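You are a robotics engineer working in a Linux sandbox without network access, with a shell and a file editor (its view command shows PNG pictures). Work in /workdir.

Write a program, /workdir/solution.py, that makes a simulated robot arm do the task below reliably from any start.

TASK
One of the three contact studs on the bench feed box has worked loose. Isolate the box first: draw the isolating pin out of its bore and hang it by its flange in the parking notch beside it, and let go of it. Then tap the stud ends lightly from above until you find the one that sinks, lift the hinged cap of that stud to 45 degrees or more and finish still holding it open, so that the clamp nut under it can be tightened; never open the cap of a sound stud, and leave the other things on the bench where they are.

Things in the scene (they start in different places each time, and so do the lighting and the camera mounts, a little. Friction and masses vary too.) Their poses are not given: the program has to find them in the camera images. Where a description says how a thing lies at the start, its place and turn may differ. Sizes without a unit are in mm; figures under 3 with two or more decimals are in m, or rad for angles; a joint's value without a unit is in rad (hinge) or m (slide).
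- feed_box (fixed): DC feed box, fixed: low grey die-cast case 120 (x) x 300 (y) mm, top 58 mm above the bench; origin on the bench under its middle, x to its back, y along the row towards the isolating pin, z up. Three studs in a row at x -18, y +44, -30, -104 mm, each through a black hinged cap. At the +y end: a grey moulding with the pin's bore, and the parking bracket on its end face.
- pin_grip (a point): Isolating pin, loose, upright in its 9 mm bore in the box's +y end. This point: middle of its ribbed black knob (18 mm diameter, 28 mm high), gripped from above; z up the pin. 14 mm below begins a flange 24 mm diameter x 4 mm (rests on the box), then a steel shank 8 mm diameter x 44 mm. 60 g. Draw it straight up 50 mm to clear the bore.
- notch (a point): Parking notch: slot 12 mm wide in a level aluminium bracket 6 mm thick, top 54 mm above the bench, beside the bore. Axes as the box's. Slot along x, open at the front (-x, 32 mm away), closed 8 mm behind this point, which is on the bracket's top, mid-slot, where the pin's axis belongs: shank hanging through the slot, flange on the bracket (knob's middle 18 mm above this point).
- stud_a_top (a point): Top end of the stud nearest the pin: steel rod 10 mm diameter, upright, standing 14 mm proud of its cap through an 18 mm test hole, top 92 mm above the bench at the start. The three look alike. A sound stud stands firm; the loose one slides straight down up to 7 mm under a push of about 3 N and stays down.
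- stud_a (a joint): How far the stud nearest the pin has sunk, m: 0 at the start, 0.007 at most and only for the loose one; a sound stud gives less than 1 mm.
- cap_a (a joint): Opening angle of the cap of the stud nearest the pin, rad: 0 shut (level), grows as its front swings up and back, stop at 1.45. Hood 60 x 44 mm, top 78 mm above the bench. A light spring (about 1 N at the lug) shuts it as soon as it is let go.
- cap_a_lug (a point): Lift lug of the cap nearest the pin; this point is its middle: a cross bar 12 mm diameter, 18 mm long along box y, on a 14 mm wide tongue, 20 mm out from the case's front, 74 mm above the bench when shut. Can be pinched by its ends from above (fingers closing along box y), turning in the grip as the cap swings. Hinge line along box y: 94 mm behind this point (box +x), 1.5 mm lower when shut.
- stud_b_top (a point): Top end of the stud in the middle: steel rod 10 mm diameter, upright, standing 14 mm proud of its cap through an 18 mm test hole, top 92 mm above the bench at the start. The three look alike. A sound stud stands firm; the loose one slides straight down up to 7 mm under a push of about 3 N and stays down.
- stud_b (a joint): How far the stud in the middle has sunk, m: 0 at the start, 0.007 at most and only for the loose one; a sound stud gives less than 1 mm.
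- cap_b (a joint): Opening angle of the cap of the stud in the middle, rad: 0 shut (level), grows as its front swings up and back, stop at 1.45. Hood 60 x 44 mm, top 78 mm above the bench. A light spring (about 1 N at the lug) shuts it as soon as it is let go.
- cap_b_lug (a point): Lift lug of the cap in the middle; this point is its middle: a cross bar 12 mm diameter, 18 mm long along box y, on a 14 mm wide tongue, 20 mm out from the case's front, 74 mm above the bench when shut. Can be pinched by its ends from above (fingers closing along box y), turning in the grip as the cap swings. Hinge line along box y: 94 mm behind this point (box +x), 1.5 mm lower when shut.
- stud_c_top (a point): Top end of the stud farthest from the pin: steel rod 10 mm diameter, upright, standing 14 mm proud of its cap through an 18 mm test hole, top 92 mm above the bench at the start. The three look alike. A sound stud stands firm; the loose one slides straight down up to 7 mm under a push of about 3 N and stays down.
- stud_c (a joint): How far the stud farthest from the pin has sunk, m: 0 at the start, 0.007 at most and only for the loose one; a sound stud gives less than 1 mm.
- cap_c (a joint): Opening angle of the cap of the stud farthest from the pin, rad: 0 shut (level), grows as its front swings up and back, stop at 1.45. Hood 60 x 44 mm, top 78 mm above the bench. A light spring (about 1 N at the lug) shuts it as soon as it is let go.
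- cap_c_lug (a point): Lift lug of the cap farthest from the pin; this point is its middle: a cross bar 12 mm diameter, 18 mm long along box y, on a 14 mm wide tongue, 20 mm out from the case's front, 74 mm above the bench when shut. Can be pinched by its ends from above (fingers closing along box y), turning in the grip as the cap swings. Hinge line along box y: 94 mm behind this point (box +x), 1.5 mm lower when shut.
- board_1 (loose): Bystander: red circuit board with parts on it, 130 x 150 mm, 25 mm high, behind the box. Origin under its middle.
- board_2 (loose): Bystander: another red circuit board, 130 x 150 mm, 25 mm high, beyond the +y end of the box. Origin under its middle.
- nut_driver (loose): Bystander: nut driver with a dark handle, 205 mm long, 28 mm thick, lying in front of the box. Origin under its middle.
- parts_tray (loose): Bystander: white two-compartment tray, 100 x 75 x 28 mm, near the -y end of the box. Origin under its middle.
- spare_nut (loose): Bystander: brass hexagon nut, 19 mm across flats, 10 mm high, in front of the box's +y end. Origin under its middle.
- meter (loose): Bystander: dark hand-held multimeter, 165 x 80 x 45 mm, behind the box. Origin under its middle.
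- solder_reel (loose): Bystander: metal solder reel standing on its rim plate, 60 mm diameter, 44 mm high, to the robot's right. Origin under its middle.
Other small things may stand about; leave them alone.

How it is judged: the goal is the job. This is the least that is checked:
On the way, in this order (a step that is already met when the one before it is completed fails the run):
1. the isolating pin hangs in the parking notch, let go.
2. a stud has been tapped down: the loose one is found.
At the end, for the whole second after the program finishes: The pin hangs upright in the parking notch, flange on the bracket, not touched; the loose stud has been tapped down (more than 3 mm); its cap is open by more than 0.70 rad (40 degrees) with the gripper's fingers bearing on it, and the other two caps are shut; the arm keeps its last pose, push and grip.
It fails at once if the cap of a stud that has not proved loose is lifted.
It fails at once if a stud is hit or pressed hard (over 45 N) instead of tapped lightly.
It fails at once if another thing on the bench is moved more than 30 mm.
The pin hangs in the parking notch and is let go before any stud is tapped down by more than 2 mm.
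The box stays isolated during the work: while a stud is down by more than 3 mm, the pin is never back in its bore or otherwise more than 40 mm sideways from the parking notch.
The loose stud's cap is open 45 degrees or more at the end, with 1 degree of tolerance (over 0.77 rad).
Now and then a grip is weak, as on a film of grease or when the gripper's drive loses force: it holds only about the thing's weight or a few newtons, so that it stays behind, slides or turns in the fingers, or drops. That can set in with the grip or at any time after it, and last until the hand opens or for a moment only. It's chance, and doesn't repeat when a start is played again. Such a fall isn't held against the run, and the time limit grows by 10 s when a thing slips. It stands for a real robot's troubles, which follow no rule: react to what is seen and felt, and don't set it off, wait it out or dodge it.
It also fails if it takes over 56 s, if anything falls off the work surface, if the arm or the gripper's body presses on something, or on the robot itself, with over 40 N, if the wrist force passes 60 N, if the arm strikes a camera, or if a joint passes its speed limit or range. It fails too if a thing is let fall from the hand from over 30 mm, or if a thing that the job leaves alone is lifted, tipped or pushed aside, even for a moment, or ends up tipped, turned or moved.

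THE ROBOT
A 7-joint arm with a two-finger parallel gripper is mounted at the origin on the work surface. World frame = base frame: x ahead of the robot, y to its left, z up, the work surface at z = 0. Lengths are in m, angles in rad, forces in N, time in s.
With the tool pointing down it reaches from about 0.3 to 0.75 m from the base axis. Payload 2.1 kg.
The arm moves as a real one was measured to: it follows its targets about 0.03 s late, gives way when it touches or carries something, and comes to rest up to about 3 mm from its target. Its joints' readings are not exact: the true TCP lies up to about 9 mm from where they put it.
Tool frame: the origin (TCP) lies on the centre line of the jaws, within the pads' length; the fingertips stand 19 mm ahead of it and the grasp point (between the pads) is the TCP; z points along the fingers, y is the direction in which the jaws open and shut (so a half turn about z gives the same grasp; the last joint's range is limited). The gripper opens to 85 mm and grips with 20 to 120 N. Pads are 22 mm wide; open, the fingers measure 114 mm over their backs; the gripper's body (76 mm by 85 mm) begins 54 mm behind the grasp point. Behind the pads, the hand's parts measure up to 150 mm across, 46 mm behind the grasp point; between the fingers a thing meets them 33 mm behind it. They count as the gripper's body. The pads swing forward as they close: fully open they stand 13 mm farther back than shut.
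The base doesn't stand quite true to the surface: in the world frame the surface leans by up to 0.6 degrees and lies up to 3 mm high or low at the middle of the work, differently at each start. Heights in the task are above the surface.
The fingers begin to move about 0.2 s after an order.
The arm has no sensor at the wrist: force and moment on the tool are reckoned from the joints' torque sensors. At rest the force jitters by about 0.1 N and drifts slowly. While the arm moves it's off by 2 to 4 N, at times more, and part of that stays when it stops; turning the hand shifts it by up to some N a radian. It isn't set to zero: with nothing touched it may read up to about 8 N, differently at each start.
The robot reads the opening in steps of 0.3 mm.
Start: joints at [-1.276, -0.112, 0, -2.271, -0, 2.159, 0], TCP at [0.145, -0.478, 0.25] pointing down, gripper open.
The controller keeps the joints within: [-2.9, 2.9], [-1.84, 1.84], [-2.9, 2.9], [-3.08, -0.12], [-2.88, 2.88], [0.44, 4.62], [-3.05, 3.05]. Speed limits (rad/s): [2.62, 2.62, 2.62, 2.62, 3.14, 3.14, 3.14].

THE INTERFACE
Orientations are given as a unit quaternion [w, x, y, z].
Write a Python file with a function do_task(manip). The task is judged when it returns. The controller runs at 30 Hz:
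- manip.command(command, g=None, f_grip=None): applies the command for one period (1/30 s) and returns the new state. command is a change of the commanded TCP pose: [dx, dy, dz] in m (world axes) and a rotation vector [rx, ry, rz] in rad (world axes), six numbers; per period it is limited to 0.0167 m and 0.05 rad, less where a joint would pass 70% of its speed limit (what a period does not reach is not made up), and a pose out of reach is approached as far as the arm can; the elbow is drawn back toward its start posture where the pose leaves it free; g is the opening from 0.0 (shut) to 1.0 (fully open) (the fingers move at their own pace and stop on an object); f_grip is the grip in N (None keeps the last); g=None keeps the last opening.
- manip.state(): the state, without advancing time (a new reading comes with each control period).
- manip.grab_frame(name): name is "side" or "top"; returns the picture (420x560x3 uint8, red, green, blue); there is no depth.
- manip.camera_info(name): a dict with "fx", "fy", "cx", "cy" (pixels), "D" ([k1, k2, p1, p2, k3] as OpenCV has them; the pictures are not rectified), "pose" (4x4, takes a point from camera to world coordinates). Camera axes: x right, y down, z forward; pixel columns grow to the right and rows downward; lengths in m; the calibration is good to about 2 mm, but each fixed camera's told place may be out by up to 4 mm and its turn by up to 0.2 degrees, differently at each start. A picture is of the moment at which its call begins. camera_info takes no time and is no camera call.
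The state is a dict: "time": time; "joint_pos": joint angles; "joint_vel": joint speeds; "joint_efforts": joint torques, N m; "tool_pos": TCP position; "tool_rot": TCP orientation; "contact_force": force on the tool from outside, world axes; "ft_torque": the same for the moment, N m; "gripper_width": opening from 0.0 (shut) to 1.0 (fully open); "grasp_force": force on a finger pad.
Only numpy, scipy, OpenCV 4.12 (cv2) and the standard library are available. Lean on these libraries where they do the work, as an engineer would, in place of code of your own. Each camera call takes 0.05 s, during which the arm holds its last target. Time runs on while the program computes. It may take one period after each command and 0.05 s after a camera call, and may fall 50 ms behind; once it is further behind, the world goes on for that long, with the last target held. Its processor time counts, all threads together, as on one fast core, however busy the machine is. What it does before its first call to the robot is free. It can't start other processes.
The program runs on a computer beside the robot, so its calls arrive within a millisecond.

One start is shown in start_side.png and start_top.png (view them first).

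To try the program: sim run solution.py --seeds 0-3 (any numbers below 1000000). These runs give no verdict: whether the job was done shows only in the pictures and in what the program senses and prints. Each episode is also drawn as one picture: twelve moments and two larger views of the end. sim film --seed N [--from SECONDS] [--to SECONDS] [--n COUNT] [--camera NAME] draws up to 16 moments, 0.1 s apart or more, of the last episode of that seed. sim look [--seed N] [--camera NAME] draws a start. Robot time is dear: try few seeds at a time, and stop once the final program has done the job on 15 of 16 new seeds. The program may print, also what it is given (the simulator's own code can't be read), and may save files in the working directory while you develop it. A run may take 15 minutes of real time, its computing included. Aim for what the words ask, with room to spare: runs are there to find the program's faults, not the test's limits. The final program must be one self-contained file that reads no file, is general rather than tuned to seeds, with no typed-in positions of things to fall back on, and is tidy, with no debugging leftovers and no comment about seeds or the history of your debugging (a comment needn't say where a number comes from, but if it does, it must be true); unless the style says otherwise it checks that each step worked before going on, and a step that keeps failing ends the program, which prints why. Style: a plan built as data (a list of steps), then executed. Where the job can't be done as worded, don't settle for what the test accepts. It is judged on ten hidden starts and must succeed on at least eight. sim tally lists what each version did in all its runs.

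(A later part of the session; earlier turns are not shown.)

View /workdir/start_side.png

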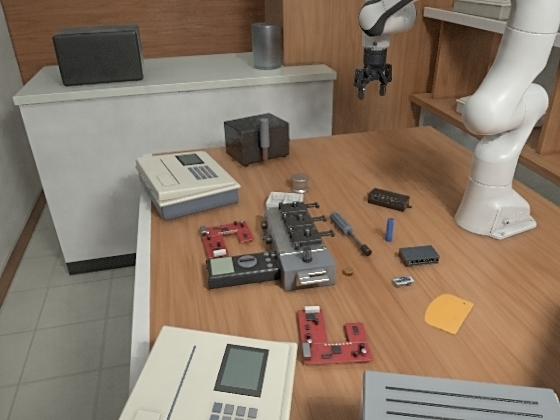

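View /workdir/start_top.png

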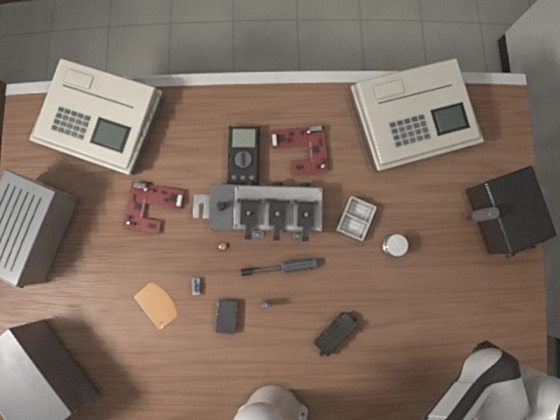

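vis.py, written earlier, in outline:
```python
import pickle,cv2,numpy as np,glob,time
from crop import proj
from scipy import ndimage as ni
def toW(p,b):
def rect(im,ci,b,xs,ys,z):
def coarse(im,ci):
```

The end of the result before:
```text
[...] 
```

```bash
cd /workdir; cat > exp1.py <<'E'
import sys;sys.path.insert(0,'/workdir')
import numpy as np,pickle
from scipy.spatial.transform import Rotation as Rot
from vis import coarse,studs,toW
def do_task(m):
    im=np.mean([m.grab_frame('top') for _ in range(2)],0).astype(np.float32);ci=m.camera_info('top')
    v,b=coarse(im,ci);b,_,_=studs(im,ci,b)
    s=m.state();C={'p':s['tool_pos'].copy(),'R':Rot.from_quat(s['tool_rot'],scalar_first=True),'tag':''};L=[];F={}
    def step(p=None,R=None,g=None,f=None):
        p=C['p'] if p is None else p;R=C['R'] if R is None else R
        s=m.command(np.r_[p-C['p'],(R*C['R'].inv()).as_rotvec()],g,f);C['p']=p;C['R']=R
        L.append(dict(s,cmd=p,tag=C['tag']));return s
    def move(p,yaw,T,g=None):
        R=Rot.from_euler('z',b[2]+yaw)*Rot.from_euler('x',np.pi);p0,R0=C['p'],C['R'];rv=(R*R0.inv()).as_rotvec();n=int(T*30)
        for i in range(1,n+1):
            u=(1-np.cos(np.pi*i/n))/2;step(p0+u*(p-p0),Rot.from_rotvec(rv*u)*R0,g)
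    def wait(T,g=None,f=None):
        for i in range(int(T*30)):s=step(g=g,f=f)
        return s
    W=lambda *p:toW(p,b)[0]
    def snap(k):F[k]=(m.grab_frame('side'),m.grab_frame('top'),m.state())
    C['tag']='go';move(W(-.038,.116,.16),0,3,0);move(W(-.038,.116,.1),0,.8);C['tag']='rest';s=wait(.6);f0=s['contact_force']
    C['tag']='touch'
    for i in range(90):
        s=step(C['p']-[0,0,.0007])
        if s['contact_force'][2]-f0[2]>12:break
    s=wait(.5);dz=s['tool_pos'][2]-.077;print('dz',dz);snap('touch')
    C['tag']='up';move(W(-.038,.116,.13),0,.7);move(W(0,.116,.13),np.pi/2,1.8,.6);move(W(0,.116,.082+dz),np.pi/2,.8);wait(.4)
    C['tag']='pinchx';wait(1.2,0,20);snap('px')
    C['tag']='sweepx';move(W(.006,.116,.082+dz),np.pi/2,1);move(W(-.006,.116,.082+dz),np.pi/2,2);move(W(0,.116,.082+dz),np.pi/2,1)
    C['tag']='open';wait(.7,.55);move(W(0,.116,.13),np.pi/2,.6);move(W(0,.116,.13),0,1.8);move(W(0,.116,.082+dz),0,.8);wait(.4)
    C['tag']='pinchy';wait(1.2,0,20);snap('py')
    C['tag']='sweepy';move(W(0,.122,.082+dz),0,1);move(W(0,.110,.082+dz),0,2);move(W(0,.116,.082+dz),0,1)
    C['tag']='open';wait(.7,.55);move(W(0,.116,.13),0,.6)
    pickle.dump((b,L,F,ci,m.camera_info('side')),open('e1_%d.pkl'%(b[0]*1e4),'wb'));print(b)
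E
sim run exp1.py --seeds 0-1
cat > show.py <<'E'
import pickle,sys,numpy as np
b,L=pickle.load(open(sys.argv[1],'rb'))[:2]
c,s=np.cos(b[2]),np.sin(b[2]);R=np.array([[c,s,0],[-s,c,0],[0,0,1]]);o=np.r_[b[:2],0]
np.set_printoptions(precision=1,suppress=True,floatmode='fixed')
for i,l in enumerate(L):
    if i%int(sys.argv[2])==0 and (len(sys.argv)<4 or any(l['tag'].startswith(t) for t in sys.argv[3:])):
        print('%.2f'%l['time'],l['tag'],R@(l['cmd']-o)*1e3,R@(l['tool_pos']-o)*1e3,'F',R@l['contact_force'],'w%.1f g%.0f'%(l['gripper_width']*85,l['grasp_force']))
E
ls e1*; python show.py $(ls e1*|head -1) 3
```

```text
seed 0: ran (27.25 s, 0.12 s of it while the program computed)
  peaks (forces smoothed over 0.04 s; joint_speed as a share of its limit): {'wrist_N': 9.78, 'joint_speed': 0.43}
  printed:
    dz 0.007087587189405692
    [ 0.58089822 -0.04818945 -0.29181086]
seed 1: ran (27.41 s, 0.11 s of it while the program computed)
  peaks (forces smoothed over 0.04 s; joint_speed as a share of its limit): {'wrist_N': 15.95, 'joint_speed': 0.43}
  printed:
    dz 0.00396728295512376
    [0.49055888 0.14571252 0.27011778]
seed 0 drawn, picture: /workdir/pics/film_18_0.png
seed 1 drawn, picture: /workdir/pics/film_18_1.png
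2 run
e1_4905.pkl
e1_5808.pkl
0.24 go [-499.2 -508.3  249.7] [-499.4 -508.5  249.7] F [-1.3 -3.8 -1.2] w84.9 g0
0.34 go [-497.1 -505.5  249.3] [-498.7 -508.1  249.5] F [-0.8 -3.7 -1.0] w84.9 g0
0.44 go [-492.5 -499.2  248.4] [-495.1 -503.8  248.4] F [-2.6 -4.6 -1.7] w81.6 g0
0.54 go [-485.4 -489.7  247.0] [-488.2 -494.9  247.4] F [-1.3 -6.3 -2.8] w68.2 g0
0.64 go [-476.0 -476.9  245.2] [-479.3 -482.7  246.3] F [-1.4 -3.6 -1.4] w53.8 g0
0.74 go [-464.3 -461.1  242.9] [-468.3 -467.6  244.2] F [-1.8 -4.0 -0.9] w38.5 g0
0.84 go [-450.4 -442.3  240.2] [-454.8 -449.8  241.4] F [-1.8 -6.0  0.7] w22.7 g0
0.94 go [-434.6 -420.9  237.1] [-439.3 -429.1  238.5] F [-1.0 -2.2 -1.0] w7.0 g0
1.04 go [-416.9 -397.0  233.7] [-421.9 -405.6  235.4] F [-1.0 -5.4 -1.5] w0.0 g0
1.14 go [-397.7 -370.9  229.9] [-403.0 -379.9  231.8] F [-1.9 -3.7 -1.0] w0.0 g0
1.24 go [-377.0 -342.8  225.9] [-382.6 -352.5  227.8] F [ 0.6 -4.0 -2.8] w0.0 g0
1.34 go [-355.1 -313.2  221.7] [-361.0 -323.7  223.4] F [-0.7 -4.6 -1.4] w0.0 g0
1.44 go [-332.2 -282.3  217.2] [-338.6 -292.7  218.8] F [-0.0 -5.4 -2.1] w0.0 g0
1.54 go [-308.7 -250.5  212.6] [-315.5 -261.0  214.6] F [ 1.1 -4.6 -1.0] w0.0 g0
1.64 go [-284.8 -218.0  208.0] [-291.9 -228.5  210.2] F [-0.6 -2.2 -0.5] w0.0 g0
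1.74 go [-260.6 -185.4  203.3] [-268.3 -194.9  205.6] F [-0.8 -4.3 -1.6] w0.0 g0
1.84 go [-236.6 -152.8  198.6] [-244.7 -161.9  201.5] F [ 1.0 -2.2 -1.8] w0.0 g0
1.94 go [-212.9 -120.7  194.0] [-222.0 -129.5  196.8] F [ 0.7 -1.9  0.2] w0.0 g0
2.04 go [-189.8  -89.5  189.5] [-198.9  -97.8  191.8] F [-1.7 -1.6 -1.2] w0.0 g0
2.14 go [-167.5  -59.4  185.2] [-175.9  -67.7  187.3] F [-0.1 -1.6 -1.9] w0.0 g0
2.24 go [-146.4  -30.8  181.1] [-154.1  -38.1  182.9] F [ 1.0 -0.8 -0.8] w0.0 g0
2.34 go [-126.7   -4.0  177.2] [-134.0  -10.5  178.9] F [ 1.6 -0.3 -1.7] w0.0 g0
2.44 go [-108.4   20.7  173.7] [-115.4   14.6  175.2] F [ 1.3 -0.5 -1.5] w0.0 g0
2.54 go [-92.0  42.9 170.5] [-98.3  37.4 171.8] F [ 1.4 -0.6 -0.6] w0.0 g0
2.64 go [-77.4  62.6 167.7] [-83.2  57.6 168.8] F [ 0.9 -1.7 -0.9] w0.0 g0
2.74 go [-65.0  79.5 165.3] [-70.0  75.0 166.2] F [ 1.1 -1.9 -1.6] w0.0 g0
2.84 go [-54.8  93.3 163.3] [-59.0  89.6 164.0] F [ 0.5 -1.3 -0.3] w0.0 g0
2.94 go [-46.9 103.9 161.7] [-50.4 101.4 162.2] F [ 0.1  1.1 -1.2] w0.0 g0
3.04 go [-41.5 111.3 160.7] [-43.9 109.5 161.0] F [ 1.3  0.5 -1.2] w0.0 g0
3.14 go [-38.6 115.2 160.1] [-39.8 114.2 160.2] F [ 1.8  1.3 -1.3] w0.0 g0
3.24 go [-38.0 116.0 159.7] [-38.4 115.6 159.9] F [ 0.9 -0.3 -1.1] w0.0 g0
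3.34 go [-38.0 116.0 156.0] [-38.6 114.9 159.3] F [-0.5  0.4 -0.3] w0.0 g0
3.44 go [-38.0 116.0 148.3] [-39.4 114.7 154.2] F [ 0.0 -0.4  1.8] w0.0 g0
3.54 go [-38.0 116.0 137.8] [-39.5 115.1 143.1] F [ 1.1  0.4 -1.2] w0.0 g0
3.64 go [-38.0 116.0 126.1] [-39.5 114.9 130.0] F [ 1.2 -0.3 -0.4] w0.0 g0
3.74 go [-38.0 116.0 115.0] [-39.3 114.7 118.1] F [ 1.4  0.8 -0.7] w0.0 g0
3.84 go [-38.0 116.0 106.2] [-39.2 114.9 108.5] F [0.5 0.5 0.3] w0.0 g0
3.94 go [-38.0 116.0 101.0] [-39.1 115.0 101.7] F [2.0 0.1 0.5] w0.0 g0
4.04 rest [-38.0 116.0 100.0] [-38.7 114.8  99.4] F [ 0.1  1.5 -1.5] w0.0 g0
4.14 rest [-38.0 116.0 100.0] [-38.4 114.7  99.7] F [ 0.9  1.4 -1.4] w0.0 g0
4.24 rest [-38.0 116.0 100.0] [-38.3 114.6  99.9] F [ 0.7  0.8 -1.5] w0.0 g0
4.34 rest [-38.0 116.0 100.0] [-38.4 114.6  99.7] F [-0.4  1.7 -1.6] w0.0 g0
4.44 rest [-38.0 116.0 100.0] [-38.5 114.6  99.6] F [-0.5  1.2 -2.0] w0.0 g0
4.54 rest [-38.0 116.0 100.0] [-38.4 114.7  99.7] F [-0.6  1.0 -2.4] w0.0 g0
4.64 touch [-38.0 116.0  99.3] [-38.4 114.6  99.7] F [-0.5  0.8 -1.3] w0.0 g0
4.74 touch [-38.0 116.0  97.2] [-38.5 114.4  99.2] F [ 0.7  1.4 -1.2] w0.0 g0
4.84 touch [-38.0 116.0  95.1] [-38.6 114.4  97.3] F [1.8 0.1 1.4] w0.0 g0
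4.94 touch [-38.0 116.0  93.0] [-38.7 114.5  94.4] F [ 1.8 -0.7  0.0] w0.0 g0
5.04 touch [-38.0 116.0  90.9] [-38.6 114.5  92.2] F [1.7 1.2 0.8] w0.0 g0
5.14 touch [-38.0 116.0  88.8] [-38.5 114.5  90.5] F [2.7 1.2 1.8] w0.0 g0
5.24 touch [-38.0 116.0  86.7] [-38.6 114.5  88.5] F [1.3 1.8 0.4] w0.0 g0
5.34 touch [-38.0 116.0  84.6] [-38.6 114.5  86.2] F [0.9 0.5 0.7] w0.0 g0
5.44 touch [-38.0 116.0  82.5] [-38.6 114.5  84.1] F [ 0.1 -0.7  1.3] w0.0 g0
5.54 touch [-38.0 116.0  80.4] [-38.6 114.5  82.0] F [ 2.3  0.2 -0.1] w0.0 g0
5.64 touch [-38.0 116.0  79.0] [-38.5 114.6  81.0] F [-1.1  0.8  0.5] w0.0 g0
5.74 touch [-38.0 116.0  79.0] [-38.4 114.6  80.9] F [-3.2  0.3  7.0] w0.0 g3
5.84 touch [-38.0 116.0  79.0] [-38.4 114.6  81.0] F [-2.8  0.1  6.2] w0.0 g3
5.94 touch [-38.0 116.0  79.0] [-38.5 114.6  80.9] F [-2.8  0.5  6.1] w0.0 g3
6.04 touch [-38.0 116.0  79.0] [-38.5 114.6  80.9] F [-2.6  0.5  5.9] w0.0 g3
6.24 up [-38.0 116.0  79.3] [-38.4 114.6  81.0] F [-2.6  0.8  5.1] w0.0 g2
6.34 up [-38.0 116.0  83.4] [-38.3 114.7  81.3] F [-1.7  0.8 -1.3] w0.0 g0
6.44 up [-38.0 116.0  91.7] [-37.2 114.8  85.8] F [ 1.9  0.9 -2.5] w0.0 g0
6.54 up [-38.0 116.0 102.6] [-37.3 114.6  97.4] F [ 2.3  1.7 -3.9] w0.0 g0
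6.64 up [-38.0 116.0 113.8] [-37.5 114.7 111.4] F [ 2.1  1.5 -1.8] w0.0 g0
6.74 up [-38.0 116.0 123.2] [-37.9 114.8 122.2] F [ 1.2 -0.3 -1.6] w0.0 g0
6.84 up [-38.0 116.0 128.9] [-38.0 114.6 128.6] F [ 1.5  1.5 -3.6] w0.0 g0
6.94 up [-38.0 116.0 130.0] [-38.1 114.5 130.9] F [ 2.9  0.4 -1.9] w0.0 g0
7.04 up [-37.5 116.0 130.0] [-38.2 114.6 130.6] F [ 2.2 -0.4 -3.3] w0.0 g0
7.14 up [-36.4 116.0 130.0] [-38.1 114.7 130.4] F [ 0.1  0.4 -1.8] w3.7 g0
7.24 up [-34.9 116.0 130.0] [-36.7 114.8 130.6] F [-0.5  0.9 -2.4] w18.1 g0
7.34 up [-32.8 116.0 130.0] [-34.5 115.0 130.5] F [ 0.7  0.5 -0.8] w33.1 g0
7.44 up [-30.3 116.0 130.0] [-32.3 115.1 130.3] F [-1.9  2.2 -2.8] w47.8 g0
7.54 up [-27.5 116.0 130.0] [-29.6 115.4 130.3] F [-0.4  2.0 -2.4] w50.8 g0
7.64 up [-24.4 116.0 130.0] [-26.7 115.6 130.4] F [-0.3  0.3  0.1] w50.8 g0
7.74 up [-21.2 116.0 130.0] [-23.6 115.8 130.4] F [-1.3  0.3  0.0] w50.8 g0
7.84 up [-17.9 116.0 130.0] [-20.3 116.0 130.3] F [-1.1  2.9 -2.1] w50.8 g0
7.94 up [-14.6 116.0 130.0] [-16.9 115.8 130.3] F [-0.5  1.2 -0.1] w50.8 g0
8.04 up [-11.5 116.0 130.0] [-13.6 115.3 130.3] F [-3.3  1.3 -0.3] w50.8 g0
8.14 up [ -8.6 116.0 130.0] [-10.5 115.2 130.3] F [-1.3  3.5 -0.5] w50.8 g0
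8.24 up [ -6.0 116.0 130.0] [ -7.8 115.3 130.3] F [-4.2  2.6 -1.3] w50.8 g0
8.34 up [ -3.8 116.0 130.0] [ -5.4 115.2 130.3] F [-3.3  1.1 -2.0] w50.8 g0
8.44 up [ -2.0 116.0 130.0] [ -3.5 115.2 130.3] F [-3.2  2.2 -2.1] w50.8 g0
8.54 up [ -0.8 116.0 130.0] [ -2.1 115.2 130.3] F [-3.7  1.4 -1.4] w50.8 g0
8.64 up [ -0.1 116.0 130.0] [ -1.3 115.4 130.3] F [-4.6  1.9 -1.4] w50.8 g0
8.74 up [ -0.0 116.0 129.8] [ -0.9 115.0 130.3] F [-3.2  2.1 -1.2] w50.8 g0
8.84 up [ -0.0 116.0 127.1] [ -1.0 114.2 129.5] F [-3.3  1.7  1.0] w50.8 g0
8.94 up [ -0.0 116.0 121.4] [ -1.7 114.4 125.4] F [-2.5  1.6 -1.0] w50.8 g0
9.04 up [ -0.0 116.0 113.7] [ -1.2 115.1 117.8] F [-1.4  2.0 -0.6] w50.8 g0
9.14 up [ -0.0 116.0 105.1] [ -1.2 114.9 108.2] F [-2.0  1.9  0.9] w50.8 g0
9.24 up [ -0.0 116.0  97.0] [ -1.1 114.7  99.3] F [-1.6  2.3 -0.8] w50.8 g0
9.34 up [ -0.0 116.0  90.5] [ -1.1 114.8  92.2] F [-2.5  1.5  0.8] w50.8 g0
9.44 up [ -0.0 116.0  86.7] [ -0.9 114.9  87.4] F [-1.9  0.4  0.3] w50.8 g0
9.54 up [ -0.0 116.0  86.0] [ -0.7 114.9  85.7] F [-2.0  2.5  0.2] w50.8 g0
9.64 up [ -0.0 116.0  86.0] [ -0.6 114.8  85.9] F [-1.9  2.3  1.1] w50.8 g0
9.74 up [ -0.0 116.0  86.0] [ -0.6 114.7  85.8] F [-1.9  2.7  1.8] w50.8 g0
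9.84 up [ -0.0 116.0  86.0] [ -0.6 114.5  85.8] F [-3.1  2.6  1.0] w50.8 g0
9.94 pinchx [ -0.0 116.0  86.0] [ -0.5 114.4  85.8] F [-3.8  2.6  0.2] w50.8 g0
10.04 pinchx [ -0.0 116.0  86.0] [ -0.5 114.3  85.7] F [-3.4  1.9  0.1] w50.8 g0
10.14 pinchx [ -0.0 116.0  86.0] [ -0.5 114.3  85.7] F [-3.0  1.8  0.3] w47.5 g0
10.24 pinchx [ -0.0 116.0  86.0] [ -0.5 114.3  85.7] F [-2.7  1.7  0.0] w32.8 g0
10.34 pinchx [ -0.0 116.0  86.0] [  1.0 114.5  86.4] F [ 0.7  1.0 -1.4] w18.1 g3
10.44 pinchx [ -0.0 116.0  86.0] [  1.3 114.4  86.6] F [ 0.5  1.5 -0.4] w17.1 g22
10.54 pinchx [ -0.0 116.0  86.0] [  1.2 114.4  86.6] F [ 0.8  2.1 -0.2] w17.1 g22
10.64 pinchx [ -0.0 116.0  86.0] [  1.3 114.4  86.6] F [0.8 1.9 0.1] w17.1 g22
10.74 pinchx [ -0.0 116.0  86.0] [  1.3 114.4  86.6] F [0.9 1.8 0.1] w17.1 g22
10.84 pinchx [ -0.0 116.0  86.0] [  1.2 114.4  86.5] F [0.9 1.8 0.0] w17.1 g22
10.94 pinchx [ -0.0 116.0  86.0] [  1.3 114.4  86.6] F [0.9 1.9 0.1] w17.1 g22
11.04 pinchx [ -0.0 116.0  86.0] [  1.3 114.4  86.6] F [ 1.0  1.9 -0.1] w17.1 g22
11.24 sweepx [  0.0 116.0  86.0] [  1.3 114.4  86.6] F [ 0.8  1.9 -0.2] w17.1 g22
11.34 sweepx [  0.3 116.0  86.0] [  1.3 114.4  86.6] F [ 0.6  1.7 -0.2] w17.1 g22
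11.44 sweepx [  0.8 116.0  86.0] [  1.3 114.4  86.6] F [ 0.3  1.4 -0.3] w17.1 g22
11.54 sweepx [  1.5 116.0  86.0] [  1.4 114.4  86.6] F [-0.2  1.7 -0.8] w17.1 g22
11.64 sweepx [  2.4 116.0  86.0] [  1.5 114.4  86.6] F [-1.1  1.3 -1.1] w17.1 g22
11.74 sweepx [  3.3 116.0  86.0] [  1.7 114.4  86.5] F [-2.2  1.4 -1.8] w17.1 g22
11.84 sweepx [  4.2 116.0  86.0] [  2.3 114.4  86.4] F [-5.9 -0.1  1.4] w17.1 g22
11.94 sweepx [  5.0 116.0  86.0] [  2.6 114.4  86.4] F [-5.2  0.3 -0.4] w17.1 g22
12.04 sweepx [  5.6 116.0  86.0] [  2.7 114.5  86.4] F [-5.5 -0.0  0.1] w17.1 g22
12.14 sweepx [  5.9 116.0  86.0] [  2.8 114.4  86.4] F [-6.1  0.3  0.4] w17.1 g22
12.24 sweepx [  6.0 116.0  86.0] [  2.9 114.4  86.4] F [-6.0  0.5  0.5] w17.1 g22
12.34 sweepx [  5.9 116.0  86.0] [  2.9 114.5  86.4] F [-6.1  0.4  0.7] w17.1 g22
12.44 sweepx [  5.6 116.0  86.0] [  2.9 114.5  86.4] F [-6.1  0.3  1.2] w17.1 g22
12.54 sweepx [  5.2 116.0  86.0] [  2.9 114.5  86.4] F [-6.2  0.4  1.3] w17.1 g22
12.64 sweepx [  4.7 116.0  86.0] [  2.9 114.5  86.4] F [-6.1  0.6  1.9] w17.1 g22
12.74 sweepx [  4.0 116.0  86.0] [  2.8 114.5  86.4] F [-5.9  0.4  2.6] w17.1 g22
12.84 sweepx [  3.3 116.0  86.0] [  2.7 114.5  86.4] F [-4.2  0.7  1.4] w17.1 g22
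12.94 sweepx [  2.4 116.0  86.0] [  2.6 114.5  86.4] F [-2.9  1.1  0.5] w17.1 g22
13.04 sweepx [  1.6 116.0  86.0] [  2.4 114.5  86.4] F [-2.1  0.6  0.7] w17.1 g22
13.14 sweepx [  0.6 116.0  86.0] [  1.9 114.5  86.4] F [-1.9  0.8  0.1] w17.1 g22
13.24 sweepx [ -0.3 116.0  86.0] [  1.4 114.5  86.4] F [-0.9  1.6 -0.2] w17.1 g22
13.34 sweepx [ -1.2 116.0  86.0] [  1.3 114.5  86.4] F [ 1.0  1.9 -0.7] w17.1 g22
13.44 sweepx [ -2.2 116.0  86.0] [  1.1 114.5  86.4] F [ 2.5  2.0 -1.3] w17.1 g22
13.54 sweepx [ -3.0 116.0  86.0] [  1.0 114.5  86.4] F [ 4.1  2.3 -1.5] w17.1 g22
13.64 sweepx [ -3.8 116.0  86.0] [  0.9 114.5  86.4] F [ 4.6  1.8 -2.8] w17.1 g23
13.74 sweepx [ -4.5 116.0  86.0] [  0.7 114.5  86.4] F [ 5.7  2.5 -3.3] w17.1 g23
13.84 sweepx [ -5.0 116.0  86.0] [  0.6 114.5  86.4] F [ 6.7  2.7 -4.7] w17.1 g23
13.94 sweepx [ -5.5 116.0  86.0] [  0.6 114.5  86.4] F [ 7.0  2.9 -5.6] w17.1 g23
14.04 sweepx [ -5.8 116.0  86.0] [  0.5 114.5  86.4] F [ 7.5  2.9 -5.1] w17.1 g23
14.14 sweepx [ -6.0 116.0  86.0] [  0.5 114.5  86.4] F [ 7.5  3.1 -5.1] w17.1 g23
14.24 sweepx [ -6.0 116.0  86.0] [  0.5 114.5  86.4] F [ 8.0  3.3 -5.1] w17.1 g23
14.34 sweepx [ -5.7 116.0  86.0] [  0.5 114.5  86.4] F [ 7.7  3.3 -5.0] w17.1 g23
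14.44 sweepx [ -5.2 116.0  86.0] [  0.5 114.5  86.4] F [ 7.3  3.4 -5.2] w17.1 g23
14.54 sweepx [ -4.5 116.0  86.0] [  0.5 114.5  86.5] F [ 7.2  3.7 -5.0] w17.1 g23
14.64 sweepx [ -3.6 116.0  86.0] [  0.6 114.5  86.5] F [ 6.4  3.9 -5.4] w17.1 g23
14.74 sweepx [ -2.7 116.0  86.0] [  0.7 114.4  86.5] F [ 4.9  3.3 -4.4] w17.1 g23
14.84 sweepx [ -1.8 116.0  86.0] [  0.8 114.4  86.5] F [ 4.0  3.9 -4.0] w17.1 g23
14.94 sweepx [ -1.0 116.0  86.0] [  0.9 114.5  86.5] F [ 1.6  4.3 -3.2] w17.1 g23
15.04 sweepx [ -0.4 116.0  86.0] [  1.0 114.5  86.5] F [ 0.9  2.9 -3.2] w17.1 g23
15.14 sweepx [ -0.1 116.0  86.0] [  1.1 114.5  86.5] F [ 0.2  2.0 -2.3] w17.1 g23
15.24 open [ -0.0 116.0  86.0] [  1.1 114.5  86.5] F [ 0.3  2.3 -2.8] w17.1 g23
15.34 open [ -0.0 116.0  86.0] [  1.1 114.5  86.5] F [ 0.3  2.2 -2.9] w17.1 g23
15.44 open [ -0.0 116.0  86.0] [  0.9 114.4  86.4] F [-1.1  1.5 -0.4] w20.7 g0
15.54 open [ -0.0 116.0  86.0] [ -0.6 114.4  85.9] F [-1.8  1.7 -2.4] w35.1 g0
15.64 open [ -0.0 116.0  86.0] [ -0.6 114.5  86.0] F [-2.7  1.4 -2.4] w46.5 g0
15.74 open [ -0.0 116.0  86.0] [ -0.6 114.4  86.0] F [-2.9  2.2 -2.3] w46.8 g0
15.84 open [ -0.0 116.0  86.0] [ -0.6 114.3  86.0] F [-3.0  2.1 -2.5] w46.8 g0
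15.94 open [ -0.0 116.0  86.3] [ -0.6 114.4  86.0] F [-3.3  2.3 -2.3] w46.8 g0
16.04 open [ -0.0 116.0  91.1] [  0.0 114.5  87.2] F [-4.1  1.9 -2.6] w46.8 g0
16.14 open [ -0.0 116.0 100.5] [  0.5 114.5  94.3] F [-2.7  0.8 -4.2] w46.8 g0
16.24 open [ -0.0 116.0 111.8] [  0.7 114.5 107.6] F [-2.2  2.8 -2.6] w46.8 g0
16.34 open [ -0.0 116.0 122.1] [  0.3 114.5 121.0] F [-2.4  0.2 -1.2] w46.8 g0
16.44 open [ -0.0 116.0 128.7] [ -0.1 114.4 129.1] F [-2.4  3.2 -1.7] w46.8 g0
16.54 open [ -0.0 116.0 130.0] [ -0.2 114.4 131.4] F [-2.2  3.1 -1.7] w46.8 g0
16.64 open [ -0.0 116.0 130.0] [ -0.5 114.2 130.6] F [-2.4  3.1 -1.7] w46.8 g0
16.74 open [ -0.0 116.0 130.0] [ -0.5 113.8 130.3] F [-1.8  2.3 -1.6] w46.8 g0
16.84 open [ -0.0 116.0 130.0] [ -0.6 113.9 130.3] F [-0.8  3.7 -1.3] w46.8 g0
16.94 open [ -0.0 116.0 130.0] [ -0.6 114.0 130.3] F [-1.8  2.4 -1.7] w46.8 g0
17.04 open [ -0.0 116.0 130.0] [ -0.6 113.9 130.3] F [-1.3  3.2 -1.1] w46.8 g0
17.14 open [ -0.0 116.0 130.0] [ -0.5 113.8 130.3] F [-1.5  3.0 -1.4] w46.8 g0
17.24 open [ -0.0 116.0 130.0] [ -0.6 113.9 130.3] F [-1.3  1.7 -1.5] w46.8 g0
17.34 open [ -0.0 116.0 130.0] [ -0.6 113.9 130.3] F [-0.0  1.4 -4.1] w46.8 g0
17.44 open [ -0.0 116.0 130.0] [ -0.5 113.9 130.4] F [ 0.0  2.7 -2.3] w46.8 g0
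17.54 open [ -0.0 116.0 130.0] [ -0.5 113.9 130.4] F [-0.9  2.5 -1.1] w46.8 g0
17.64 open [ -0.0 116.0 130.0] [ -0.5 114.0 130.4] F [ 0.3  1.6 -2.0] w46.8 g0
17.74 open [ -0.0 116.0 130.0] [ -0.5 114.1 130.5] F [ 0.9  3.0 -1.8] w46.8 g0
17.84 open [ -0.0 116.0 130.0] [ -0.5 114.1 130.5] F [ 2.1  0.9 -1.4] w46.8 g0
17.94 open [ -0.0 116.0 130.0] [ -0.5 114.2 130.5] F [ 0.1  0.5 -2.3] w46.8 g0
18.04 open [ -0.0 116.0 130.0] [ -0.6 114.3 130.5] F [ 1.3  0.5 -2.2] w46.8 g0
18.14 open [ -0.0 116.0 130.0] [ -0.6 114.4 130.6] F [ 1.8 -1.4 -0.9] w46.8 g0
18.24 open [ -0.0 116.0 130.0] [ -0.6 114.6 130.6] F [ 1.3 -1.0 -1.3] w46.8 g0
18.34 open [ -0.0 116.0 129.8] [ -0.6 114.5 130.6] F [ 1.1 -0.8 -1.2] w46.8 g0
18.44 open [ -0.0 116.0 127.1] [ -0.8 114.5 130.0] F [-0.6 -0.3 -0.6] w46.8 g0
18.54 open [ -0.0 116.0 121.4] [ -1.0 114.5 125.9] F [1.4 0.2 0.1] w46.8 g0
18.64 open [ -0.0 116.0 113.7] [ -1.2 114.6 117.6] F [ 2.0 -0.3  1.7] w46.8 g0
18.74 open [ -0.0 116.0 105.1] [ -1.1 114.4 108.0] F [ 2.0 -0.8 -0.7] w46.8 g0
18.84 open [ -0.0 116.0  97.0] [ -0.9 114.3  99.4] F [ 0.4 -0.7  0.5] w46.8 g0
18.94 open [ -0.0 116.0  90.5] [ -0.9 114.4  92.3] F [ 1.1 -1.5 -1.2] w46.8 g0
19.04 open [ -0.0 116.0  86.7] [ -0.7 114.5  87.4] F [ 1.6 -0.8 -1.4] w46.8 g0
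19.14 open [ -0.0 116.0  86.0] [ -0.6 114.5  85.7] F [ 0.9 -0.3 -0.0] w46.8 g0
19.24 open [ -0.0 116.0  86.0] [ -0.4 114.6  85.9] F [ 0.9 -0.4  0.8] w46.8 g0
19.34 open [ -0.0 116.0  86.0] [ -0.5 114.8  85.9] F [ 1.8 -0.3 -0.1] w46.8 g0
19.44 open [ -0.0 116.0  86.0] [ -0.5 114.8  85.9] F [ 1.7 -0.9 -0.5] w46.8 g0
19.54 pinchy [ -0.0 116.0  86.0] [ -0.5 114.9  85.9] F [ 1.3 -1.3 -0.4] w46.8 g0
19.64 pinchy [ -0.0 116.0  86.0] [ -0.6 114.9  85.8] F [ 1.2 -1.0 -0.2] w46.8 g0
19.74 pinchy [ -0.0 116.0  86.0] [ -0.6 115.0  85.8] F [ 0.5 -1.2 -0.5] w43.1 g0
19.84 pinchy [ -0.0 116.0  86.0] [ -0.1 113.8  86.3] F [-1.1 -9.0  3.9] w28.8 g5
19.94 pinchy [ -0.0 116.0  86.0] [  0.6 107.8  87.0] F [ 1.6 -1.8 -0.1] w17.1 g22
20.04 pinchy [ -0.0 116.0  86.0] [  0.5 108.4  87.0] F [ 1.1 -7.8  0.5] w17.1 g23
20.14 pinchy [ -0.0 116.0  86.0] [  0.5 108.4  87.0] F [ 1.0 -7.6  0.3] w17.1 g23
20.24 pinchy [ -0.0 116.0  86.0] [  0.5 108.4  87.0] F [ 1.0 -7.9  0.2] w17.1 g23
20.34 pinchy [ -0.0 116.0  86.0] [  0.5 108.4  87.0] F [ 1.2 -7.6  0.1] w17.1 g23
20.44 pinchy [ -0.0 116.0  86.0] [  0.5 108.4  87.0] F [ 1.4 -7.8  0.2] w17.1 g23
20.54 pinchy [ -0.0 116.0  86.0] [  0.5 108.4  87.0] F [ 1.5 -8.1  0.8] w17.1 g23
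20.64 pinchy [ -0.0 116.0  86.0] [  0.5 108.4  87.0] F [ 1.4 -8.4  1.1] w17.1 g23
20.84 sweepy [ -0.0 116.0  86.0] [  0.5 108.4  87.0] F [ 1.1 -8.7  1.6] w17.1 g23
20.94 sweepy [ -0.0 116.3  86.0] [  0.5 108.4  87.0] F [ 1.1 -8.8  1.6] w17.1 g23
21.04 sweepy [  0.0 116.8  86.0] [  0.5 108.4  87.0] F [ 1.0 -9.6  2.1] w17.1 g23
21.14 sweepy [  0.0 117.5  86.0] [  0.5 108.5  87.0] F [  1.2 -11.1   1.6] w17.1 g23
21.24 sweepy [ -0.0 118.4  86.0] [  0.5 108.6  87.0] F [  1.9 -12.0   2.0] w17.1 g23
21.34 sweepy [ -0.0 119.3  86.0] [  0.5 108.6  87.0] F [  1.4 -12.5   2.0] w17.1 g23
21.44 sweepy [ -0.0 120.2  86.0] [  0.5 108.7  87.0] F [  1.1 -13.7   2.4] w17.1 g23
21.54 sweepy [  0.0 121.0  86.0] [  0.5 108.8  87.0] F [  1.6 -14.1   2.9] w17.1 g23
21.64 sweepy [  0.0 121.6  86.0] [  0.5 108.9  87.1] F [  1.5 -14.9   3.2] w17.1 g23
21.74 sweepy [ -0.0 121.9  86.0] [  0.5 108.9  87.1] F [  1.0 -15.1   2.9] w17.1 g23
21.84 sweepy [  0.0 122.0  86.0] [  0.5 108.9  87.0] F [  1.4 -15.1   3.1] w17.1 g23
21.94 sweepy [ -0.0 121.9  86.0] [  0.5 108.9  87.0] F [  1.2 -15.3   3.1] w17.1 g23
22.04 sweepy [  0.0 121.6  86.0] [  0.5 108.9  87.0] F [  1.3 -14.8   2.9] w17.1 g23
22.14 sweepy [ -0.0 121.2  86.0] [  0.5 108.8  87.0] F [  1.2 -14.3   2.8] w17.1 g23
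22.24 sweepy [  0.0 120.7  86.0] [  0.5 108.8  87.1] F [  1.2 -14.0   3.2] w17.1 g23
22.34 sweepy [ -0.0 120.0  86.0] [  0.5 108.7  87.0] F [  1.1 -13.0   3.1] w17.1 g23
22.44 sweepy [  0.0 119.3  86.0] [  0.5 108.7  87.0] F [  0.8 -12.2   3.2] w17.1 g23
22.54 sweepy [ -0.0 118.4  86.0] [  0.5 108.6  87.0] F [  0.7 -10.9   3.5] w17.1 g23
22.64 sweepy [  0.0 117.6  86.0] [  0.6 108.6  87.0] F [ 0.3 -9.5  3.2] w17.1 g23
22.74 sweepy [ -0.0 116.6  86.0] [  0.6 108.5  87.0] F [ 0.7 -8.5  2.7] w17.1 g23
22.84 sweepy [ -0.0 115.7  86.0] [  0.6 108.4  87.0] F [ 1.0 -7.3  2.9] w17.1 g23
22.94 sweepy [  0.0 114.8  86.0] [  0.6 108.3  87.0] F [ 1.3 -5.5  3.0] w17.1 g23
23.04 sweepy [  0.0 113.8  86.0] [  0.6 108.3  87.0] F [ 0.5 -3.8  3.2] w17.1 g22
23.14 sweepy [ -0.0 113.0  86.0] [  0.6 108.2  87.0] F [ 0.9 -2.8  3.4] w17.1 g22
23.24 sweepy [ -0.0 112.2  86.0] [  0.6 108.1  87.0] F [ 1.5 -2.1  2.5] w17.1 g22
23.34 sweepy [ -0.0 111.5  86.0] [  0.6 108.0  87.0] F [ 1.2 -1.4  2.4] w17.1 g22
23.44 sweepy [ -0.0 111.0  86.0] [  0.6 108.0  86.9] F [ 1.9 -0.9  1.9] w17.1 g22
23.54 sweepy [ -0.0 110.5  86.0] [  0.6 107.9  86.9] F [1.9 0.1 2.0] w17.1 g22
23.64 sweepy [ -0.0 110.2  86.0] [  0.6 107.9  86.9] F [1.9 0.3 1.9] w17.1 g22
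23.74 sweepy [ -0.0 110.0  86.0] [  0.6 107.8  86.9] F [2.0 0.4 1.6] w17.1 g22
23.84 sweepy [ -0.0 110.0  86.0] [  0.6 107.8  86.9] F [ 2.2 -0.0  1.7] w17.1 g22
23.94 sweepy [ -0.0 110.3  86.0] [  0.6 107.8  86.9] F [ 2.5 -0.2  1.4] w17.1 g22
24.04 sweepy [ -0.0 110.8  86.0] [  0.6 107.9  86.9] F [ 2.3 -0.8  1.5] w17.1 g22
24.14 sweepy [ -0.0 111.5  86.0] [  0.5 107.9  86.9] F [ 2.1 -1.6  1.4] w17.1 g22
24.24 sweepy [ -0.0 112.4  86.0] [  0.5 108.0  86.9] F [ 2.2 -2.8  2.0] w17.1 g22
24.34 sweepy [ -0.0 113.3  86.0] [  0.5 108.0  86.9] F [ 2.1 -3.9  2.2] w17.1 g22
24.44 sweepy [ -0.0 114.2  86.0] [  0.5 108.1  86.9] F [ 2.0 -4.7  2.1] w17.1 g22
24.54 sweepy [  0.0 115.0  86.0] [  0.5 108.2  86.9] F [ 2.3 -5.9  2.1] w17.1 g22
24.64 sweepy [  0.0 115.6  86.0] [  0.5 108.2  86.9] F [ 2.8 -6.6  2.1] w17.1 g22
24.74 sweepy [ -0.0 115.9  86.0] [  0.5 108.3  86.9] F [ 2.5 -6.9  2.6] w17.1 g22
24.84 open [ -0.0 116.0  86.0] [  0.5 108.2  86.9] F [ 2.2 -7.0  2.7] w17.1 g22
24.94 open [ -0.0 116.0  86.0] [  0.5 108.3  86.9] F [ 2.4 -7.0  2.5] w17.1 g22
25.04 open [ -0.0 116.0  86.0] [  0.3 108.8  86.9] F [ 2.2 -1.7 -1.2] w20.7 g0
25.14 open [ -0.0 116.0  86.0] [ -1.2 115.2  86.8] F [ 1.3  0.1 -0.6] w35.4 g0
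25.24 open [ -0.0 116.0  86.0] [ -1.4 116.2  86.8] F [ 1.4  0.5 -0.6] w46.5 g0
25.34 open [ -0.0 116.0  86.0] [ -1.0 114.7  86.8] F [ 1.4  0.4 -1.5] w46.8 g0
25.44 open [ -0.0 116.0  86.0] [ -1.0 114.5  86.8] F [ 1.3  0.7 -1.7] w46.8 g0
25.54 open [ -0.0 116.0  86.3] [ -1.0 114.5  86.8] F [ 1.3  0.7 -2.3] w46.8 g0
25.64 open [ -0.0 116.0  91.1] [ -0.4 114.7  87.6] F [ 1.1  0.6 -3.8] w46.8 g0
25.74 open [ -0.0 116.0 100.5] [  0.7 115.0  94.2] F [ 0.9 -0.3 -3.4] w46.8 g0
25.84 open [ -0.0 116.0 111.8] [  0.6 115.0 107.3] F [ 2.5 -0.4 -4.4] w46.8 g0
25.94 open [ -0.0 116.0 122.1] [  0.3 114.9 121.1] F [ 2.4 -0.8 -2.1] w46.8 g0
26.04 open [ -0.0 116.0 128.7] [ -0.2 114.8 129.3] F [ 1.3 -0.7 -1.9] w46.8 g0
```

View /workdir/pics/film_18_1.png

```bash
cd /workdir; python show.py e1_5808.pkl 8 touch pinch sweep; cat > v1.py <<'E'
from vis import *
rows=[]
for f in sorted(glob.glob('e1_*.pkl')):
    b,L,F,ct,cs=pickle.load(open(f,'rb'))
    for n,ci in enumerate((cs,ct)):
        u,v=proj(toW([0,.116,.09],b),ci)[0].astype(int)
        rows.append(np.hstack([cv2.resize(F[k][n][v-35:v+35,u-45:u+45],None,fx=5,fy=5,interpolation=cv2.INTER_CUBIC) for k in F]))
cv2.imwrite('pics/v.png',np.vstack(rows)[...,::-1])
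E
python v1.py
```

View /workdir/pics/v.png

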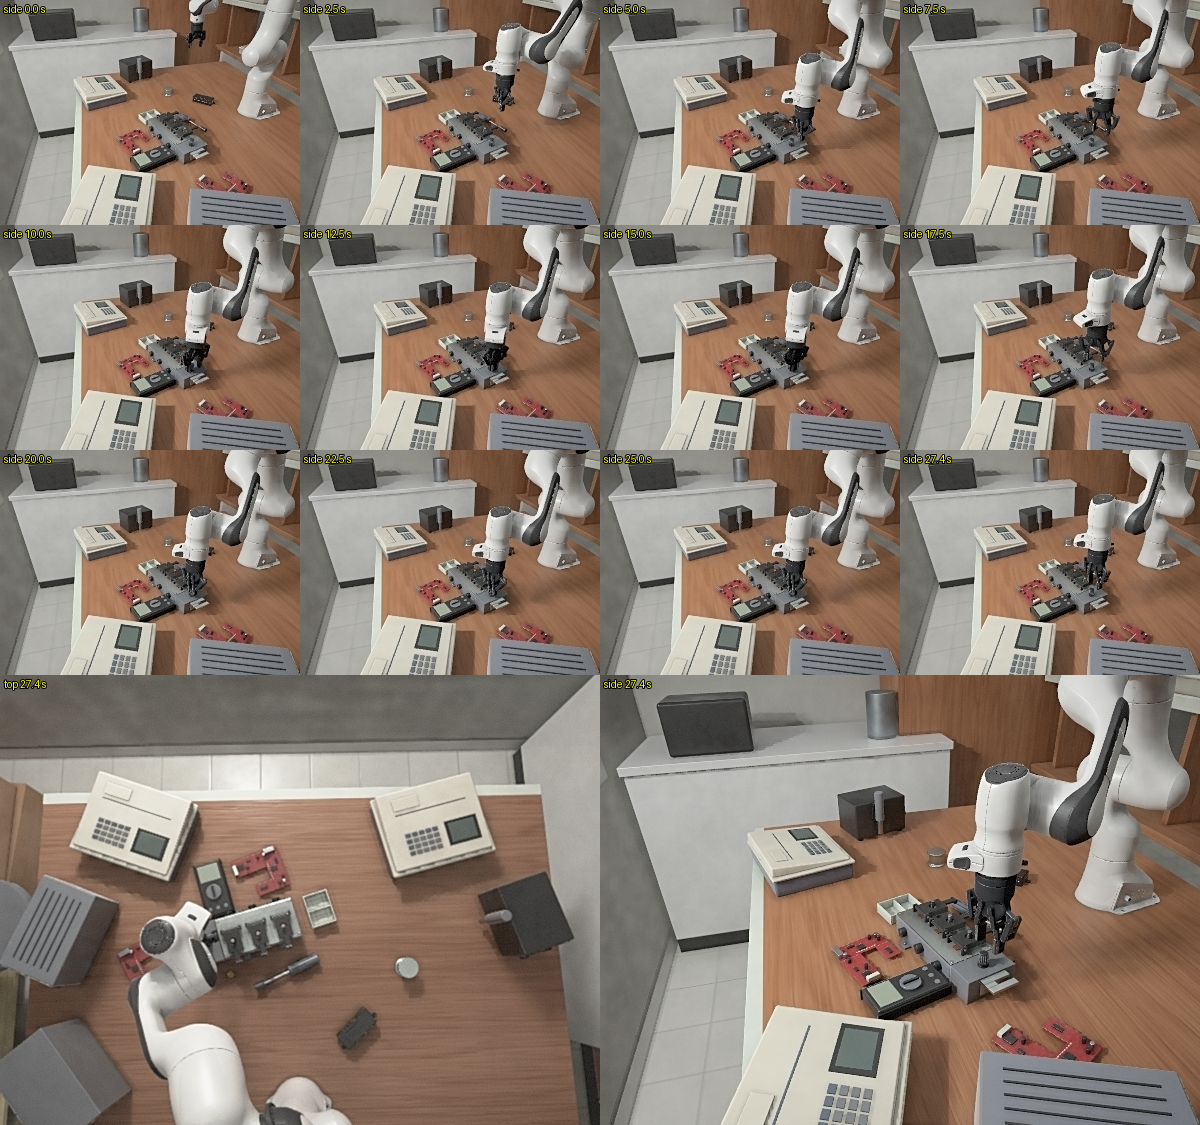

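```text
4.78 touch [-38.0 116.0  96.5] [-38.0 114.6  98.6] F [-2.9  1.1 -4.8] w0.0 g0
5.05 touch [-38.0 116.0  90.9] [-38.0 114.7  92.0] F [-2.0  1.4 -3.7] w0.0 g0
5.32 touch [-38.0 116.0  85.3] [-38.0 114.7  86.8] F [-1.8  2.2 -5.9] w0.0 g0
5.58 touch [-38.0 116.0  82.5] [-37.8 114.8  84.0] F [-3.4  0.1 -1.0] w-0.0 g2
5.85 touch [-38.0 116.0  82.5] [-37.8 114.8  84.1] F [-3.1  0.4 -0.7] w-0.0 g2
9.95 pinchx [  0.0 116.0  89.1] [  0.1 114.6  88.8] F [-0.1 -4.8 -4.1] w50.8 g0
10.22 pinchx [  0.0 116.0  89.1] [  0.2 114.6  88.9] F [-0.2 -5.2 -5.2] w17.1 g21
10.48 pinchx [  0.0 116.0  89.1] [  0.2 114.6  88.8] F [-0.1 -4.8 -4.2] w17.1 g21
10.75 pinchx [  0.0 116.0  89.1] [  0.2 114.6  88.8] F [-0.3 -4.9 -4.2] w17.1 g21
11.12 sweepx [  0.1 116.0  89.1] [  0.2 114.6  88.8] F [-0.5 -5.1 -4.4] w17.1 g21
11.38 sweepx [  1.5 116.0  89.1] [  0.4 114.5  89.0] F [-1.7 -4.4 -5.2] w17.1 g21
11.65 sweepx [  3.9 116.0  89.1] [  1.1 114.4  89.0] F [-4.7 -3.8 -3.9] w17.1 g21
11.92 sweepx [  5.7 116.0  89.1] [  1.3 114.5  89.1] F [-5.4 -3.7 -3.8] w17.1 g21
12.18 sweepx [  5.9 116.0  89.1] [  1.4 114.5  89.1] F [-6.0 -4.1 -3.7] w17.1 g21
12.45 sweepx [  4.9 116.0  89.1] [  1.3 114.5  89.1] F [-6.5 -4.5 -2.2] w17.1 g21
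12.72 sweepx [  3.0 116.0  89.1] [  1.2 114.5  89.0] F [-3.5 -3.7 -4.2] w17.1 g21
12.98 sweepx [  0.6 116.0  89.1] [  0.9 114.5  89.0] F [-0.1 -4.5 -4.5] w17.1 g21
13.25 sweepx [ -1.9 116.0  89.1] [ -0.4 114.8  88.9] F [ 0.9 -5.0 -6.7] w17.1 g21
13.52 sweepx [ -4.0 116.0  89.1] [ -0.8 114.7  88.9] F [ 1.1 -4.1 -6.0] w17.1 g21
13.78 sweepx [ -5.5 116.0  89.1] [ -1.1 114.7  88.9] F [ 4.8 -4.0 -7.5] w17.1 g21
14.05 sweepx [ -6.0 116.0  89.1] [ -1.1 114.7  88.9] F [ 4.5 -3.5 -7.2] w17.1 g21
14.32 sweepx [ -5.0 116.0  89.1] [ -1.1 114.6  88.9] F [ 3.9 -3.3 -6.6] w17.1 g21
14.58 sweepx [ -2.7 116.0  89.1] [ -0.9 114.6  89.0] F [ 1.8 -3.9 -7.1] w17.1 g21
14.85 sweepx [ -0.6 116.0  89.1] [ -0.5 114.6  89.0] F [ 0.0 -3.9 -6.4] w17.1 g21
19.38 pinchy [  0.0 116.0  89.1] [ -0.1 115.3  88.8] F [-1.8  1.2 -4.9] w46.8 g0
19.65 pinchy [  0.0 116.0  89.1] [ -0.1 115.3  88.8] F [-1.3  1.7 -4.5] w33.4 g0
19.92 pinchy [  0.0 116.0  89.1] [  0.7 112.3  89.5] F [-1.9 -1.4 -5.0] w17.1 g23
20.18 pinchy [  0.0 116.0  89.1] [  0.7 112.3  89.5] F [-2.3 -0.7 -3.6] w17.1 g23
20.45 pinchy [  0.0 116.0  89.1] [  0.8 112.3  89.5] F [-2.1 -0.9 -3.6] w17.1 g23
20.82 sweepy [  0.0 116.4  89.1] [  0.7 112.3  89.5] F [-2.1 -1.2 -3.2] w17.1 g23
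21.08 sweepy [  0.0 118.4  89.1] [  0.8 112.5  89.5] F [-2.3 -3.8 -3.2] w17.1 g23
21.35 sweepy [ -0.0 120.8  89.1] [  0.7 112.8  89.6] F [-3.0 -6.1 -2.3] w17.1 g23
21.62 sweepy [ -0.0 122.0  89.1] [  0.7 112.9  89.6] F [-2.5 -6.6 -3.7] w17.1 g23
21.88 sweepy [ -0.0 121.6  89.1] [  0.8 112.8  89.6] F [-2.5 -6.2 -3.0] w17.1 g23
22.15 sweepy [ -0.0 120.2  89.1] [  0.8 112.7  89.5] F [-3.2 -5.0 -2.8] w17.1 g23
22.42 sweepy [ -0.0 118.2  89.1] [  0.8 112.6  89.5] F [-3.5 -2.6 -2.6] w17.1 g23
22.68 sweepy [  0.0 115.7  89.1] [  0.9 112.3  89.5] F [-2.9 -1.0 -4.2] w17.1 g23
22.95 sweepy [ -0.0 113.3  89.1] [  0.8 112.0  89.4] F [-2.2  2.1 -4.4] w17.1 g22
23.22 sweepy [  0.0 111.3  89.1] [  0.8 111.6  89.3] F [-2.7  3.1 -4.4] w17.1 g22
23.48 sweepy [  0.0 110.2  89.1] [  0.7 110.9  89.3] F [-2.4  4.3 -4.9] w17.1 g22
23.75 sweepy [  0.0 110.1  89.1] [  0.6 110.9  89.3] F [-2.4  3.1 -5.1] w17.1 g22
24.02 sweepy [  0.0 111.8  89.1] [  0.6 111.1  89.3] F [-1.8  1.7 -5.9] w17.1 g22
24.28 sweepy [ -0.0 114.2  89.1] [  0.3 111.8  89.3] F [-0.3 -0.1 -4.7] w17.1 g22
24.55 sweepy [  0.0 115.9  89.1] [  0.3 112.0  89.4] F [-1.1 -2.1 -4.5] w17.1 g22
```

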